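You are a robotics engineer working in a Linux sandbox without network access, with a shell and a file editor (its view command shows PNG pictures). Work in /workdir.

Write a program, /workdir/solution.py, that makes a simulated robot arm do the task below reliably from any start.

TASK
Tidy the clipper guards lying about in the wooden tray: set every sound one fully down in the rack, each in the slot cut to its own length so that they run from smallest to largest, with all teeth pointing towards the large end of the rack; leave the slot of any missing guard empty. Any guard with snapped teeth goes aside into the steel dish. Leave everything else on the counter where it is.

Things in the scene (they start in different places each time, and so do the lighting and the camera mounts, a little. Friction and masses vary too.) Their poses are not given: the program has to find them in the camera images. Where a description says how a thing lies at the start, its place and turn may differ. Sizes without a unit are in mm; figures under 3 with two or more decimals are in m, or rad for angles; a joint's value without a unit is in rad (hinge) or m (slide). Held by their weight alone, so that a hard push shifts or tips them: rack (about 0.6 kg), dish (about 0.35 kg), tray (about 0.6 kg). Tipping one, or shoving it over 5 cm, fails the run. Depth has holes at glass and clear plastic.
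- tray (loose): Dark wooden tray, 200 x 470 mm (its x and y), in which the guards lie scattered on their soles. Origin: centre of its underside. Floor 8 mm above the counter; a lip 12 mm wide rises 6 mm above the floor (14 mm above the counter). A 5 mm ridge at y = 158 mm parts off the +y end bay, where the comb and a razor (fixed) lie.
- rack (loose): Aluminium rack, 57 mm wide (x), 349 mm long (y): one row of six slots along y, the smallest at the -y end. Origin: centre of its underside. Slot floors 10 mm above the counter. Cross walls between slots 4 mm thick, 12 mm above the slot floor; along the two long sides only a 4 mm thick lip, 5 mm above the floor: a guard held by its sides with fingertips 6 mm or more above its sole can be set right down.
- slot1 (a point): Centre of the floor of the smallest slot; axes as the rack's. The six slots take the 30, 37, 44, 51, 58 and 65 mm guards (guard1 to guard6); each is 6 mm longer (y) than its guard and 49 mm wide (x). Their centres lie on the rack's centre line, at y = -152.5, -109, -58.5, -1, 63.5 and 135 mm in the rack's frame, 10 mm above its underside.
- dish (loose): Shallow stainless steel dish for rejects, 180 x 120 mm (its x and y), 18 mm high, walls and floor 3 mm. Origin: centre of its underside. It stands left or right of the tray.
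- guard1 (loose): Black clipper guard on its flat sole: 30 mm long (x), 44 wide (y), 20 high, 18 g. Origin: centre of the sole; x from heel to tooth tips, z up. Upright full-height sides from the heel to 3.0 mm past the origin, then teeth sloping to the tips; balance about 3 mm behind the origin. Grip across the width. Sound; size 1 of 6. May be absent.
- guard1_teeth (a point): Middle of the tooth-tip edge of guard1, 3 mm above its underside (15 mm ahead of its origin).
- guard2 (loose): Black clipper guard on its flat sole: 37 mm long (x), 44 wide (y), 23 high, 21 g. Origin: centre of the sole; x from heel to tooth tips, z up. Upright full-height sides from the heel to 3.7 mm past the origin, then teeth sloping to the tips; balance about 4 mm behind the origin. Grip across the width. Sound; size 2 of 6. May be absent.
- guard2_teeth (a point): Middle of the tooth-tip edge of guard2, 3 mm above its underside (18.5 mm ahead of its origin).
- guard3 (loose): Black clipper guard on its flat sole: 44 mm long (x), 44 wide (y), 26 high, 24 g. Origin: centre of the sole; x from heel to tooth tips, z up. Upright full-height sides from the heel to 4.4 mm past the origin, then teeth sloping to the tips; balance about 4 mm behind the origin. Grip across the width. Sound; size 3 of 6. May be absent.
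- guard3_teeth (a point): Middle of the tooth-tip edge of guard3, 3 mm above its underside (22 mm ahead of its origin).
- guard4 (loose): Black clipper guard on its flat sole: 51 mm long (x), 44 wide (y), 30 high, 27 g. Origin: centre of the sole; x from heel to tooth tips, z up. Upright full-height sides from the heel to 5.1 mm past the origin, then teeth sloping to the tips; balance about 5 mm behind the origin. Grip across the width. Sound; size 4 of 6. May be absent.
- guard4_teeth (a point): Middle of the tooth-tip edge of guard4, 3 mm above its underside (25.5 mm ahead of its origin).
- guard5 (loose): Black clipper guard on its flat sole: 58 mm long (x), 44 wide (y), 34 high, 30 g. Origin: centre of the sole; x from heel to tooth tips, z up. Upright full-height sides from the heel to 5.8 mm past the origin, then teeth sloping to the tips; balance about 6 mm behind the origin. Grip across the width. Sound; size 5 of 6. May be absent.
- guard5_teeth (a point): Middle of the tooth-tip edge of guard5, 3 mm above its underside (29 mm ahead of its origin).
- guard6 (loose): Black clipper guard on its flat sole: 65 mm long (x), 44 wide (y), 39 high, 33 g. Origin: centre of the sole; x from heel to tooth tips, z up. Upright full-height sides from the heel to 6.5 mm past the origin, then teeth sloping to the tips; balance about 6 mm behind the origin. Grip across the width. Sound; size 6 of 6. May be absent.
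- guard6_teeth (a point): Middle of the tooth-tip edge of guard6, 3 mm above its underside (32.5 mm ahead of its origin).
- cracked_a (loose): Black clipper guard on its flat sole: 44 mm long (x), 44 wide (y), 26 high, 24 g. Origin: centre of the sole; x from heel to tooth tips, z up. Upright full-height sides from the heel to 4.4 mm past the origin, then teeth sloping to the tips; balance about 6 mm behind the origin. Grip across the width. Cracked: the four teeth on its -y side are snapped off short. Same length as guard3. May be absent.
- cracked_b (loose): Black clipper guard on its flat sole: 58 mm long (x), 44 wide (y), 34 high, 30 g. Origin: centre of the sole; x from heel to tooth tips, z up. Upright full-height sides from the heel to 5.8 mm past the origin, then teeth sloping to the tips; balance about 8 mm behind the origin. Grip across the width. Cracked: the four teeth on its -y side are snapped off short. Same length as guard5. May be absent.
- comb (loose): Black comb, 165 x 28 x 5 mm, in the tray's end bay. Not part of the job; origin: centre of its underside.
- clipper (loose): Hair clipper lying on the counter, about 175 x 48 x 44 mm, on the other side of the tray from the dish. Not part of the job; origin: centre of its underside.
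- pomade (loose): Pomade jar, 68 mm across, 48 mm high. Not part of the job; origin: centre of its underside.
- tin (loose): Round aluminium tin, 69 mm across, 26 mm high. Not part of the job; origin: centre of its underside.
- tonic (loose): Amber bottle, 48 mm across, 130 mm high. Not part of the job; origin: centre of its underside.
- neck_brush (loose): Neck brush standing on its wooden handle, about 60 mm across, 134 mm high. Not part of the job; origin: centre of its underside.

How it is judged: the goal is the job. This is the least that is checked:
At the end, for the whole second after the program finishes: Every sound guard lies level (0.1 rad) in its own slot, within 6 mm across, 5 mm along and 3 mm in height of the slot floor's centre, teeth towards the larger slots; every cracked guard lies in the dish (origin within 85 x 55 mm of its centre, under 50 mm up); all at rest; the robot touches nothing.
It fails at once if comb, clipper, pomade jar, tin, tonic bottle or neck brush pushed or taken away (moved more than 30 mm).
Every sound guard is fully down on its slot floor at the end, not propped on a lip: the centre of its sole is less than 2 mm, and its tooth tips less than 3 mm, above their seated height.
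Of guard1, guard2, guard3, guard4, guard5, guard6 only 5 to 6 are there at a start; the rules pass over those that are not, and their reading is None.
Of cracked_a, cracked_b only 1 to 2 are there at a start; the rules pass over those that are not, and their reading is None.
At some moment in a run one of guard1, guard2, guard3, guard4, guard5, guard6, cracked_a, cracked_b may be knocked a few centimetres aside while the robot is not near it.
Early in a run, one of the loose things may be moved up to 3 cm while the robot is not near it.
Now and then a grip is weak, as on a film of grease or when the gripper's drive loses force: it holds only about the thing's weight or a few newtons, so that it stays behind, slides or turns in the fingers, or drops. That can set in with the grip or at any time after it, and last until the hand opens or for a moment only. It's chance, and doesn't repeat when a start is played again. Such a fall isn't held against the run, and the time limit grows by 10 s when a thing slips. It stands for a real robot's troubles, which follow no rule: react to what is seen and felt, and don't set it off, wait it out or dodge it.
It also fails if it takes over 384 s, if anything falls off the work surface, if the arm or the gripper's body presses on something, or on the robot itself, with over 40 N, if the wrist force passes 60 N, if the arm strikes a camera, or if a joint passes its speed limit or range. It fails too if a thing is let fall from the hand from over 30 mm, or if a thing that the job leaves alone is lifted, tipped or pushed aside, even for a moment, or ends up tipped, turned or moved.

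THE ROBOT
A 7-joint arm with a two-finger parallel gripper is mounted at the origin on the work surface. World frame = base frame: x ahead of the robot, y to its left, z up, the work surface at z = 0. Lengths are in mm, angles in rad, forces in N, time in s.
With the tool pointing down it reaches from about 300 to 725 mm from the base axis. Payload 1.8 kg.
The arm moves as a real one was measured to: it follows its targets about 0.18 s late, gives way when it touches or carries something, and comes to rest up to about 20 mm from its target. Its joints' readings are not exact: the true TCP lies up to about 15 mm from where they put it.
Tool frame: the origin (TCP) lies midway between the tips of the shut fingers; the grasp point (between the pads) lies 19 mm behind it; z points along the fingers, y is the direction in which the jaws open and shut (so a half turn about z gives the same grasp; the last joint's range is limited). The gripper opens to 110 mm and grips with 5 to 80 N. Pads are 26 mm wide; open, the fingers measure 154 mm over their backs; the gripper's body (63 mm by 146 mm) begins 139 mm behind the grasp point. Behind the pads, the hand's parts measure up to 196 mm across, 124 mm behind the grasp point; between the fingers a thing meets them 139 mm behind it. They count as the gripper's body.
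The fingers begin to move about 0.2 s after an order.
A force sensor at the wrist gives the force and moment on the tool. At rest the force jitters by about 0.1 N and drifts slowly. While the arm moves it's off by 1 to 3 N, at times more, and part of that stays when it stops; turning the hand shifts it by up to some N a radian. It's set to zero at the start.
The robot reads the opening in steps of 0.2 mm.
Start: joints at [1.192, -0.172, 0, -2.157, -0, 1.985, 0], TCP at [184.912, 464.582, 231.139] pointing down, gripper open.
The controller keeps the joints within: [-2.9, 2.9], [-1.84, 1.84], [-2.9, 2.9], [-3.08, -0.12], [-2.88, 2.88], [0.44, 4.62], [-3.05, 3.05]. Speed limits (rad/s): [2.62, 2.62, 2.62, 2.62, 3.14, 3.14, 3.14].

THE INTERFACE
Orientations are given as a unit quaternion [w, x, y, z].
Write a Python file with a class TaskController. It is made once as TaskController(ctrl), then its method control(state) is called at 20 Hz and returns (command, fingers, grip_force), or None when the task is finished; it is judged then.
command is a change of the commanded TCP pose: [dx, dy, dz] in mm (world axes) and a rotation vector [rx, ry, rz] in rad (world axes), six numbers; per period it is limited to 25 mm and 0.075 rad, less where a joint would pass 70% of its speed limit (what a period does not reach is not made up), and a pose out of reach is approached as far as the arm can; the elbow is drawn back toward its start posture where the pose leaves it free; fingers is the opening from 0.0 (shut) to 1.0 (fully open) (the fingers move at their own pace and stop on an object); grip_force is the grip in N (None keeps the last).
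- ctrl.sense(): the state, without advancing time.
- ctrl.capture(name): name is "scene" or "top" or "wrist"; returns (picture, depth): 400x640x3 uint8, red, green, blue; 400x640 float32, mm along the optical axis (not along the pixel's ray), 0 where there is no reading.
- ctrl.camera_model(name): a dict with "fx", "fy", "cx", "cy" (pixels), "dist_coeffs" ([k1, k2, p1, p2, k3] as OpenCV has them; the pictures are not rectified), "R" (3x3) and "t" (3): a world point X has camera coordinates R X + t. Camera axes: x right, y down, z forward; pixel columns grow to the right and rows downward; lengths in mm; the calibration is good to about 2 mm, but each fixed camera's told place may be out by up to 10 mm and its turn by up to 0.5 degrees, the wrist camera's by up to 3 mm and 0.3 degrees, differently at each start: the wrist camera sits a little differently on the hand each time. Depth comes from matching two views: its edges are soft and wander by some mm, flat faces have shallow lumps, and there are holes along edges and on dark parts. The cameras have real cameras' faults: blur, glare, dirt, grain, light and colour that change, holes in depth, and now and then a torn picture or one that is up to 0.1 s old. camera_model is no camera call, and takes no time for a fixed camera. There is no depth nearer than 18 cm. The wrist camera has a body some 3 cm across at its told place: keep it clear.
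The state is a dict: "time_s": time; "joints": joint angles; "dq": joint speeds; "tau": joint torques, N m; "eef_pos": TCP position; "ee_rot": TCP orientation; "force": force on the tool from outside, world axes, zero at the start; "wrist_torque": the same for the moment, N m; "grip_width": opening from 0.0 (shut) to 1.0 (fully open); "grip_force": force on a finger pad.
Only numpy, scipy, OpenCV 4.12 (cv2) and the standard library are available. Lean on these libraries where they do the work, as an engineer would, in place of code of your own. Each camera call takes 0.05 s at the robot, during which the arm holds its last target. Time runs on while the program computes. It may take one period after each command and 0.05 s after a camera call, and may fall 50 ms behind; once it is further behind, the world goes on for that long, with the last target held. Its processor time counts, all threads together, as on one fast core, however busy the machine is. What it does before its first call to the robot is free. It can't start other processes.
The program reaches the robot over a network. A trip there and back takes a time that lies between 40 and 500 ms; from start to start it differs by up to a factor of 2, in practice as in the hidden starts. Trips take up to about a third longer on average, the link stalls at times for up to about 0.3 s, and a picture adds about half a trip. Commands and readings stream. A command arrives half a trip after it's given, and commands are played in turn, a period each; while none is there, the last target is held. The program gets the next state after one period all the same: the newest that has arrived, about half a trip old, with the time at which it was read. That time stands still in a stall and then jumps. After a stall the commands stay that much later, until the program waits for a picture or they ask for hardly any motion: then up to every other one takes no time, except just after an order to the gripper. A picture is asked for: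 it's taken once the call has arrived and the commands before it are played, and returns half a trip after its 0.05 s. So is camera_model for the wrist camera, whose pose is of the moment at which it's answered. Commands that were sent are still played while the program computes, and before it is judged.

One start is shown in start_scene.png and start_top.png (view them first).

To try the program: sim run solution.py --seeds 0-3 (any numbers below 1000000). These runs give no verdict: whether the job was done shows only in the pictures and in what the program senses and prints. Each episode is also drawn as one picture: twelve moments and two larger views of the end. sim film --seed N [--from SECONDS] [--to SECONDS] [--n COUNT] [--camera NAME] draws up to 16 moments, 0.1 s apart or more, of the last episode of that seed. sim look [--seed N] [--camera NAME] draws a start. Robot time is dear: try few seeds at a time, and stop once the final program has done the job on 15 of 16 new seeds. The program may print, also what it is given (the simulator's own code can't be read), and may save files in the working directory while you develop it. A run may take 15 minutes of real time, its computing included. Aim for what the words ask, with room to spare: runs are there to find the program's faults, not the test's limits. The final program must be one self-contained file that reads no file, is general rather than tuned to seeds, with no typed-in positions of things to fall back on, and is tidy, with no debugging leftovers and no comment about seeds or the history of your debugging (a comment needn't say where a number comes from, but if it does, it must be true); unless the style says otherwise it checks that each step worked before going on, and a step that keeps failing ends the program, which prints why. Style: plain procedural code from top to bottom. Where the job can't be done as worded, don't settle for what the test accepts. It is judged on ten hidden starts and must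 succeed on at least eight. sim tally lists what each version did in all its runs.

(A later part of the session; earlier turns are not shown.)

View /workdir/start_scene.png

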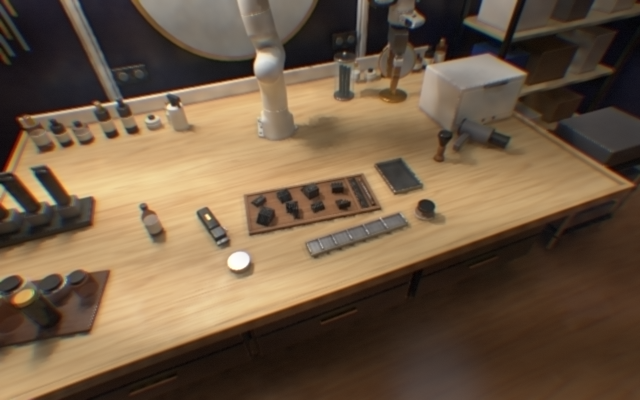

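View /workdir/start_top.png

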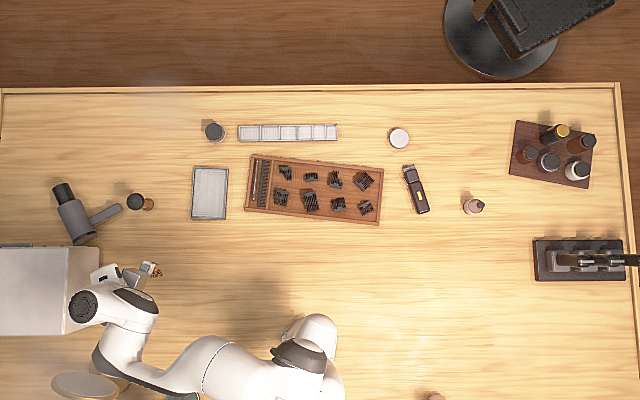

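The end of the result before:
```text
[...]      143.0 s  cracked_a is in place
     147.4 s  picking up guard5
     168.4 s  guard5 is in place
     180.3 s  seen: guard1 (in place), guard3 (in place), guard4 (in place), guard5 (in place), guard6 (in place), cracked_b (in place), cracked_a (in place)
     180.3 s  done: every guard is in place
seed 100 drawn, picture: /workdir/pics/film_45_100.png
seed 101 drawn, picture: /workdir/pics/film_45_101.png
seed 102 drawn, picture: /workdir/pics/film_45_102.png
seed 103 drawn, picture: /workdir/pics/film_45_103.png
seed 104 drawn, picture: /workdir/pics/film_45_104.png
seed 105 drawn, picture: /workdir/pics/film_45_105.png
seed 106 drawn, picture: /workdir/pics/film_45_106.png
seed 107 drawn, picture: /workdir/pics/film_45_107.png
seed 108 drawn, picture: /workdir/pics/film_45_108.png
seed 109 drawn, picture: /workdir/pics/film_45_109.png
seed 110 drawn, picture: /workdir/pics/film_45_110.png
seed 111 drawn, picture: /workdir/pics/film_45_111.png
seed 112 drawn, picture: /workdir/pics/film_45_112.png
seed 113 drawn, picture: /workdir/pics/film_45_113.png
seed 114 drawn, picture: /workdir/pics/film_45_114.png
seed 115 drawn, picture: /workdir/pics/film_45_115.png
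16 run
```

```bash
cd /workdir && sim film --seed 112 --from 119 --to 134 --n 16 --camera wrist; grep -n "def grips" -A42 solution.py; sim tally | tail -8
```

```text
picture: /workdir/pics/part_2_112.png
902:def grips(guard):
903-    """Ways to grip a guard as (TCP, tool axes, width), the best first."""
904-    kind, R = guard.kind, guard.R
905-
906-    def hand(across, pitch=0.0):
907-        down = unit(across * across[2] - UP)
908-        return turn(pitch * across) @ np.c_[np.cross(across, down), across, down]
909-
910-    def plunge(through, R_hand, z):
911-        return through + R_hand[:, 2] * (z - through[2]) / R_hand[2, 2]
912-
913-    if abs(R[2, 1]) > 0.75:
914-        heel = guard.p + R @ [PAD_HALF - kind.length / 2, 0, kind.height / 2]
915-        return [(plunge(heel, hand(R[:, 2]), heel[2] + 6), hand(R[:, 2]), kind.height)]
916-    found = []
917-    pitch = -righting(R, UP) @ R[:, 1]
918-    for limit in (PICK_LEAN, PICK_LEAN / 2, 0):
919-        R_hand = hand(R[:, 1], np.clip(pitch, -limit, limit))
920-        if in_reach(guard.p, R_hand):
921-            break
922-    along = max(-kind.length / (2 if kind.cracked else 10), PAD_HALF + 0.5 - kind.length / 2)
923-    lowest = floor_at(guard.p) + 7 - (fingertips(WIDTH + 18) @ R_hand.T)[:, 2].min()
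924-    for shift, lift in ((0, 0), (0, 4), (-7, 2), (7, 2), (0, 7)):
925-        if abs(pitch) < 0.7:
926-            p = guard.p + R @ [along + shift, 0, TIP_ABOVE_SOLE + lift]
927-        else:
928-            p = plunge(guard.middle + shift * R_hand[:, 0], R_hand, guard.middle[2] - 5 + lift)
929-        found.append((plunge(p, R_hand, max(p[2], lowest)), R_hand, WIDTH))
930-    if R[2, 2] > 0.995:
931-        found.append((guard.p + R @ [0, 9 * kind.cracked, 2.0], hand(R[:, 0]), kind.length))
932-    return found
933-
934-
935-def easiest_way_round(guard, p, R):
936-    """Of the two ways round to take a grip, the one that needs the least turning of the hand."""
937-    def cost(R):
938-        yaw = as_goal(p, R)[1]
939-        final = yaw if guard.kind.cracked else yaw + scene.rack.pose[2] + np.pi / 2 - heading(guard.R[:, 0])
940-        return abs(yaw - bot.yaw) + abs(reachable_yaw(final, p) - yaw) / 2 + 100 * (abs(yaw - heading(p)) > YAW_RANGE)
941-
942-    return min((R, R @ about_z(np.pi)), key=cost)
943-
944-
version 2, ex2.py: 3 runs, on seeds 2-3,6; peak wrist force 14 N, highest fall 0 mm, largest shift of a thing to be left alone 0 mm
version 3, dbg.py: 1 runs, on seeds 1; peak wrist force 4 N, highest fall 0 mm, largest shift of a thing to be left alone 0 mm
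version 4, dbg.py: 4 runs, on seeds 2-5; peak wrist force 11 N, highest fall 7 mm, largest shift of a thing to be left alone 0 mm
version 5, dbg.py: 4 runs, on seeds 4,6-8; peak wrist force 7 N, highest fall 1 mm, largest shift of a thing to be left alone 0 mm
version 6, dbg.py: 8 runs, on seeds 9-16; peak wrist force 38 N, highest fall 2 mm, largest shift of a thing to be left alone 10 mm
version 7, dbg.py: 4 runs, on seeds 7,14,16-17; peak wrist force 23 N, highest fall 40 mm, largest shift of a thing to be left alone 0 mm
version 8, dbg.py: 4 runs, on seeds 14,17-19; peak wrist force 6 N, highest fall 34 mm, largest shift of a thing to be left alone 0 mm
version 9, solution.py as it stands: 16 runs, on seeds 100-115; peak wrist force 6 N, highest fall 0 mm, largest shift of a thing to be left alone 0 mm
```

View /workdir/pics/part_2_112.png

```bash
cd /workdir && sim tally; sed -n 944,1260p solution.py
```

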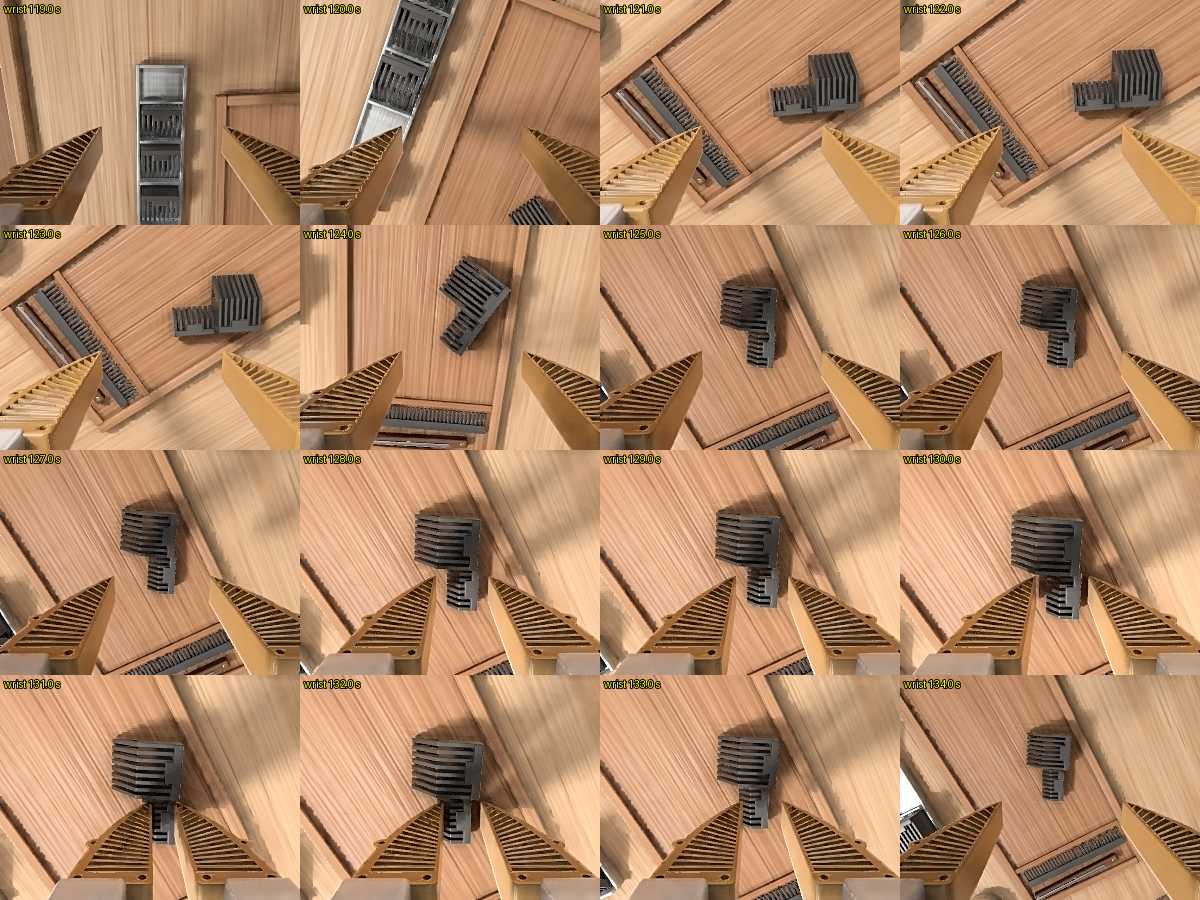

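```text
version 1, ex1.py: 1 runs, on seeds 1; peak wrist force 1 N, highest fall 0 mm, largest shift of a thing to be left alone 0 mm
version 2, ex2.py: 3 runs, on seeds 2-3,6; peak wrist force 14 N, highest fall 0 mm, largest shift of a thing to be left alone 0 mm
version 3, dbg.py: 1 runs, on seeds 1; peak wrist force 4 N, highest fall 0 mm, largest shift of a thing to be left alone 0 mm
version 4, dbg.py: 4 runs, on seeds 2-5; peak wrist force 11 N, highest fall 7 mm, largest shift of a thing to be left alone 0 mm
version 5, dbg.py: 4 runs, on seeds 4,6-8; peak wrist force 7 N, highest fall 1 mm, largest shift of a thing to be left alone 0 mm
version 6, dbg.py: 8 runs, on seeds 9-16; peak wrist force 38 N, highest fall 2 mm, largest shift of a thing to be left alone 10 mm
version 7, dbg.py: 4 runs, on seeds 7,14,16-17; peak wrist force 23 N, highest fall 40 mm, largest shift of a thing to be left alone 0 mm
version 8, dbg.py: 4 runs, on seeds 14,17-19; peak wrist force 6 N, highest fall 34 mm, largest shift of a thing to be left alone 0 mm
version 9, solution.py as it stands: 16 runs, on seeds 100-115; peak wrist force 6 N, highest fall 0 mm, largest shift of a thing to be left alone 0 mm

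def finger_room(points, p, R, width, gap):
    """How far the nearest thing is from the backs of the fingers, opened to gap round a guard."""
    x, y, z = ((points - p) @ R).T
    beside = (np.abs(x) < PAD_HALF + 2) & (np.abs(y) > width / 2 + 4) & (z < 1.0) & (z > -45)
    room = np.sort(np.abs(y[beside]) - gap / 2 - 2 - FINGER_TAPER * np.maximum(-z[beside], 0))
    return room[12] if len(room) > 12 else np.inf


def choose_grip(guard, view):
    """The best grip that leaves room for the fingers, or else the roomiest."""
    points = view.points[::2, ::2][view.valid[::2, ::2]]
    points = points[(np.linalg.norm(points[:, :2] - guard.middle[:2], axis=1) < 90) & (points[:, 2] > floor_at(guard.p) + 3)]
    options = [Record(p=p, R=R, width=width, gap=width + play, room=finger_room(points, p, R, width, width + play))
               for p, R, width in grips(guard) for play in (18, 12, 7)]
    grip = next((option for option in options if option.room > 1.5), max(options, key=lambda option: option.room))
    grip.R = easiest_way_round(guard, grip.p, grip.R)
    return grip


def part_of_something_larger(guard, view):
    """Whether the top of a supposed guard goes on past its outline, as that of a tin or a jar would."""
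    points = solid_points(view)
    points = points[np.abs(points[:, 2] - guard.top) < 8]
    inside = in_footprint(points, guard, 4).sum()
    return in_footprint(points, guard, 14).sum() - inside > 0.08 * inside


def inspect(guard):
    """Look at a guard from where the hand will take it, and update it. Returns the grip, if one is called for."""
    bot.fingers = FULL_OPEN
    p, R, _ = grips(guard)[0]
    R = easiest_way_round(guard, p, R)
    for attempt in range(4):
        yield from rise(hover_z(p) - 1)
        yield from move([*p[:2], hover_z(p)], as_goal(p, R)[1], np.zeros(3))
        yield from wait(0.6)
        view = yield from look()
        for thing in (scene.rack, scene.dish):
            if within(thing, guard.middle, 25):
                refine_fixture(thing, view)
        seen = identify(view, guard.middle, other_guards(guard), guard)
        if seen is None:
            say(f"nothing lies where {guard.kind.name} seemed to")
            scene.guards = other_guards(guard)
            return None
        if not in_work_area(seen.middle) and (seen.quality < GOOD_FIT or part_of_something_larger(seen, view)):
            say(f"what looked like {guard.kind.name} is something else")
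            scene.guards = other_guards(guard)
            scene.not_guards.append(guard.middle[:2])
            return None
        if seen.quality < FAIR_FIT:
            guard.middle = p = seen.middle
            continue
        vars(guard).update(vars(seen), home=is_home(seen))
        if guard.home:
            return None
        grip = choose_grip(guard, view)
        p, R = grip.p, grip.R
        well_seen = np.linalg.norm(p[:2] - bot.p[:2]) < 15 and abs(as_goal(p, R)[1] - bot.yaw) < 0.3
        if (well_seen and guard.quality > GOOD_FIT) or attempt >= (1 if grip.room < 0 else 2):
            return grip
    raise Setback(f"what looked like {guard.kind.name} cannot be made out from close by")


def pick_up(guard, grip):
    """Take the grip and lift the guard clear of the others. Returns whether it came along."""
    say(f"picking up {guard.kind.name}")
    p, yaw, lean = as_goal(grip.p, grip.R)
    bot.fingers = grip.gap
    tip_drop = -(fingertips(grip.gap) @ grip.R.T)[:, 2].min()
    yield from move(p + grip.R[:, 2] * (guard.top + 6 + tip_drop - p[2]) / grip.R[2, 2], yaw, lean, speed=100)
    yield from settle(1.5)
    if (yield from lower(p - [0, 0, 0.7], 32, 7)) > 4.5:
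        raise Setback(f"the fingers met something on the way down to {guard.kind.name}")
    if np.linalg.norm(pose_error()[:3]) > 2.2:
        yield from settle(1.5, 1.5, patience=1.5, catch_up=False)
    hand_p = bot.p - pose_error()[:3]
    yield from set_fingers(0)
    if not -6 < opening() - grip.width < 3:
        raise Setback(f"the fingers closed to {opening():.0f} mm on {guard.kind.name}")
    bot.grip = opening()
    in_hand = grip.R.T @ (guard.p - hand_p)
    in_hand[1] = grip.R[:, 1] @ (guard.p - grip.p)
    bot.held = Record(kind=guard.kind, p=in_hand, R=grip.R.T @ guard.R)
    yield from rise(highest_top() + CARRY_MARGIN - underside(grip.R), speed=110)
    yield from wait(bot.lag - 0.35)
    if lost():
        say(f"{guard.kind.name} slipped as it was lifted")
        yield from back_off(guard)
    return bot.held is not None


# ================================================================ putting down

def lost():
    return opening() < bot.grip - 6


def check_grip():
    if lost():
        raise Setback(f"{bot.held.kind.name} slipped out of the fingers")


def underside(R):
    """The height over the TCP of the lowest point of the held guard and the fingertips, with tool axes R."""
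    return (np.vstack([corners(bot.held), fingertips(bot.grip + 16) + [0, 0, 1]]) @ R[2]).min()


def hold_over(xy, z, R):
    """The goal, with tool axes R, that holds the guard's middle over xy and its underside at z."""
    middle = R @ (bot.held.p + bot.held.R @ bot.held.kind.middle)
    return as_goal(np.r_[xy[:2] - middle[:2], z - underside(R)], R)


def hold_over_slot(z):
    """The goal that holds the guard level over its slot, teeth to the large end, its sole at z."""
    R = about_z(scene.rack.pose[2] + np.pi / 2) @ bot.held.R.T
    return as_goal(np.r_[slot_centre(bot.held.kind)[:2], z] - R @ bot.held.p, R)


def fit_for_rack():
    """Whether the guard is held so that the fingertips will clear the rack's lips and walls."""
    held = bot.held
    tips = (fingertips(WIDTH) - held.p) @ held.R
    over_wall = np.abs(tips[:, 0]) > held.kind.length / 2 + 2
    return held.R[2, 2] < -0.97 and abs(held.R[1, 1]) > 0.98 and (tips[:, 2] > np.where(over_wall, 13, 6.5)).all()


def measure_hold():
    """Take a view, and update from it how the guard lies in the hand."""
    for _ in range(3):
        view = yield from look()
        check_grip()
        held = held_guard(view, bot.held)
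        if held is not None:
            bot.held = held
            return view
    raise Setback(f"{bot.held.kind.name} cannot be made out in the fingers")


def carry_over(thing, goal_at):
    """Carry the guard to goal_at(carrying height), and find the thing from there."""
    for _ in range(3):
        yield from move(*goal_at(highest_top() + CARRY_MARGIN), speed=260, stop=lost)
        check_grip()
        yield from wait(0.6)
        view = yield from measure_hold()
        if refine_fixture(thing, view):
            return
        say(f"the {thing.name} is not where it was")
        yield from rise(190)
        yield from wait(0.6)
        view = yield from look()
        thing.pose = search_fixture(thing, height_map([view]))
        refine_fixture(thing, view)
    raise Setback(f"the {thing.name} cannot be made out under the hand")


def free_spot(thing, spots, enough, guard):
    """The first of these spots in the thing that is far enough from the other guards, or else the farthest."""
    spots = to_world(thing.pose, np.array(spots, float))
    room = np.full(len(spots), enough)
    for other in other_guards(guard):
        room = np.minimum(room, np.linalg.norm(spots - other.middle[:2], axis=1))
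    return spots[room.argmax()]


def let_go(guard=None):
    """Open the fingers a little and draw them back, noting where the guard was left."""
    if guard is not None:
        vars(guard).update(vars(placed(bot.held, bot.p, turn(bot.lean) @ pointing_down(bot.yaw))))
    yield from set_fingers(bot.fingers or opening() + 16)
    bot.held = None
    if np.linalg.norm(bot.lean) > 0.15:
        yield from move(bot.p + 45 * turn(bot.lean) @ UP, speed=80)
    yield from rise(hover_z(bot.p), speed=150)
    bot.fingers = FULL_OPEN


def slot_is_blocked(guard):
    """Whether another guard lies in or over this one's slot."""
    spots = to_world(scene.rack.pose, [(x, SLOT_Y[guard.kind.size] + y * guard.kind.length)
                                       for x in (-18, 0, 18) for y in (-0.35, 0, 0.35)])
    return any(in_footprint(spots, other, 0).any() for other in other_guards(guard))


def put_in_rack(guard):
    """Set the held guard down in its slot. Returns False, still holding it, if it is held amiss."""
    kind = bot.held.kind
    if not fit_for_rack():
        return False
    if slot_is_blocked(guard):
        raise Setback(f"another guard lies in the slot of {kind.name}")
    yield from carry_over(scene.rack, hold_over_slot)
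    if not fit_for_rack():
        return False
    for _ in range(3):
        yield from move(*hold_over_slot(WALL_TOP + 7), speed=60)
        yield from settle(1.5, patience=1.0)
        refine_fixture(scene.rack, (yield from measure_hold()))
        if not fit_for_rack():
            return False
        yield from move(*hold_over_slot(WALL_TOP + 5), speed=30)
        yield from settle(0.8, patience=5.0)
        short = yield from lower(hold_over_slot(RACK_FLOOR - 1.5)[0], 22, 5)
        check_grip()
        if short < 4:
            yield from let_go(guard)
            return True
        if short > 16:
            break
        say(f"{kind.name} stopped {short - 1.5:.1f} mm above its slot's floor")
    raise Setback(f"{kind.name} does not go down into its slot")


def put_in_dish(guard):
    """Set the held guard down in the dish, with the hand turned so that both ends of the dish are in view."""
    def goal_at(z):
        spot = free_spot(scene.dish, [(x, 0) for x in range(-40, 41, 4)], 70.0, guard)
        return hold_over(spot, z, pointing_down(scene.dish.pose[2] + across))

    across = min((np.pi / 2, -np.pi / 2), key=lambda yaw: abs(yaw - bot.yaw)
                 + 100 * (abs(scene.dish.pose[2] + yaw - heading(scene.dish.pose)) > YAW_RANGE))
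    yield from carry_over(scene.dish, goal_at)
    yield from move(*goal_at(26), speed=80)
    yield from wait(0.4)
    if (yield from lower(goal_at(DISH_FLOOR - 1.5)[0], 28, 5)) > 12:
        raise Setback(f"{guard.kind.name} met something on the way into the dish")
    yield from let_go(guard)
    return True


def put_on_tray(guard):
    """Set the held guard down on a free part of the tray, turned as far upright as the hand can lean."""
    say(f"setting {bot.held.kind.name} down on the tray for a new grip")
    spots = sorted(((x, y) for x in (-35, 0, 35) for y in range(-165, 91, 15)), key=lambda spot: np.hypot(*spot))
    spot = free_spot(scene.tray, spots, 100.0, guard)
    swing = righting(bot.held.R, -UP)
    swing = unit(swing) * min(np.linalg.norm(swing), PUT_LEAN)

    def awkwardness(yaw):
        """The hand is to lean across the arm's direction, and over the tray's middle."""
        leaning = -(pointing_down(yaw) @ turn(swing))[:2, 2]
        return (8 * abs(leaning @ unit(spot)) - leaning @ (scene.tray.pose[:2] - spot) / 100
                + 0.1 * abs(yaw - bot.yaw))

    yaw = min(heading(spot) + np.arange(-4, 5) * np.pi / 8, key=awkwardness)
    R, carry_z = pointing_down(yaw) @ turn(swing), highest_top() + CARRY_MARGIN
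    yield from rise(carry_z - underside(turn(bot.lean) @ pointing_down(bot.yaw)), speed=110)
    yield from move(*hold_over(spot, carry_z + 4, pointing_down(yaw)), speed=260)
    yield from move(*hold_over(spot, carry_z, R), speed=100)
    yield from move(*hold_over(spot, TRAY_FLOOR + 22, R), speed=80)
    yield from settle(3.0, patience=1.0)
    yield from lower(hold_over(spot, TRAY_FLOOR - 1, R)[0], 22, 4)
    yield from let_go(guard)


def check_placed(guard):
    """Look at the guard that was just let go."""
    yield from wait(0.6)
    view = yield from look()
    refine_fixture(scene.dish if guard.kind.cracked else scene.rack, view)
    if guard.kind.cracked:
        seen = identify(view, guard.middle, other_guards(guard), guard)
    else:
        seen = seated_guard(view, guard.kind)
    if seen is None or seen.quality < FAIR_FIT or not is_home(seen):
        raise Setback(f"{guard.kind.name} does not lie as it should")
    vars(guard).update(vars(seen), home=True)
    say(f"{seen.kind.name} is in place")


def back_off(guard=None):
    """Put down whatever a failed step has left in the hand, and get clear."""
    if bot.fingers == FULL_OPEN:
        return
    yield from wait(0.3)
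    if bot.held is not None and opening() > 12:
        yield from put_on_tray(guard)
    else:
        yield from let_go()


# ================================================================ the job

def tidy():
    """Put away the guards that are not in place, from the rack outwards. Returns whether any was gripped."""
    waiting = sorted((guard for guard in scene.guards if not guard.home),
                     key=lambda guard: abs(to_local(scene.rack.pose, guard.p)[0]))
    gripped, passed_over = False, 0
    while waiting:
        guard = waiting.pop(0)
        for _ in range(MAX_GRIPS):
            grip = yield from inspect(guard)
            if grip is None:
                break
            if grip.room < 0 and passed_over < len(waiting):
                say(f"{guard.kind.name} is hemmed in and has to wait")
                waiting.append(guard)
                passed_over += 1
                break
            gripped, passed_over = True, 0
            # Size and damage are only trusted when the guard is seen flat on its sole.
            trusted = guard.R[2, 2] > 0.995 and abs(guard.p[2] - floor_at(guard.p)) < 2 and guard.quality > GOOD_FIT
            if trusted:
                scene.handled.add(guard.kind.name)
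            if not (yield from pick_up(guard, grip)):
                continue
            if trusted and (yield from (put_in_dish if guard.kind.cracked else put_in_rack)(guard)):
                yield from check_placed(guard)
                break
            yield from put_on_tray(guard)
        else:
            raise Setback(f"{guard.kind.name} cannot be set on its sole")
    return gripped
```

```bash
cd /workdir && sed -n '1260,$p' solution.py; grep -nE "MAX_[A-Z]+ *=|TIME[A-Z_]* *=|^import|^from|open\(|seed" solution.py; md5sum solution.py; wc -l solution.py
```

```text


def all_accounted_for():
    kinds = [guard.kind for guard in scene.guards]
    cracked = sum(kind.cracked for kind in kinds)
    return cracked >= 1 and len(kinds) - cracked >= 5 and len(kinds) >= len(scene.handled)


def job():
    """Survey and tidy by turns, until a survey shows nothing left to do."""
    make_fixtures()
    scene.guards, scene.handled, scene.not_guards = [], set(), []
    p, R = read_pose(bot.state)
    bot.p, bot.yaw, bot.lean = p, heading(R[:, 0]), np.zeros(3)
    bot.sent = bot.aimed = p, R
    bot.elbow = bot.state["joints"][2]
    bot.trim, bot.sliding, bot.last_reading = np.zeros(6), np.zeros(7), -1.0
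    bot.levelled, bot.levelling, bot.counter_z = False, np.eye(3), 0.0
    bot.fingers, bot.held = FULL_OPEN, None
    start_camera()

    whole_reach = True
    for _ in range(MAX_ROUNDS):
        try:
            yield from back_off()
            if bot.state["time_s"] > LAST_SURVEY_TIME:
                say("stopping: no time is left for another survey")
                return
            yield from survey(whole_reach)
            was_whole, whole_reach = whole_reach, False
            if (yield from tidy()):
                continue
            if all_accounted_for():
                say("done: every guard is in place")
                return
            if was_whole:
                say("stopping: all guards in sight are in place, but there seem to be too few")
                return
            whole_reach = True
        except Setback as setback:
            say(setback)
    say("stopping: too many steps have failed")


class TaskController:
    def __init__(self, ctrl):
        bot.ctrl = ctrl
        self.commands = job()

    def control(self, state):
        bot.state = state
        return next(self.commands, None)
8:from types import SimpleNamespace as Record
10:import cv2
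11:import numpy as np
12:from scipy import fft, ndimage, optimize
13:from scipy.spatial.transform import Rotation
59:MAX_ROUNDS, MAX_GRIPS = 10, 5                    # surveys in all; grips of one guard in a round
60:LAST_SURVEY_TIME = 362.0                         # s; a later survey would overrun the time allowed
bf7bcaa073f53bf9529fa3029808bc08  solution.py
1311 solution.py
```

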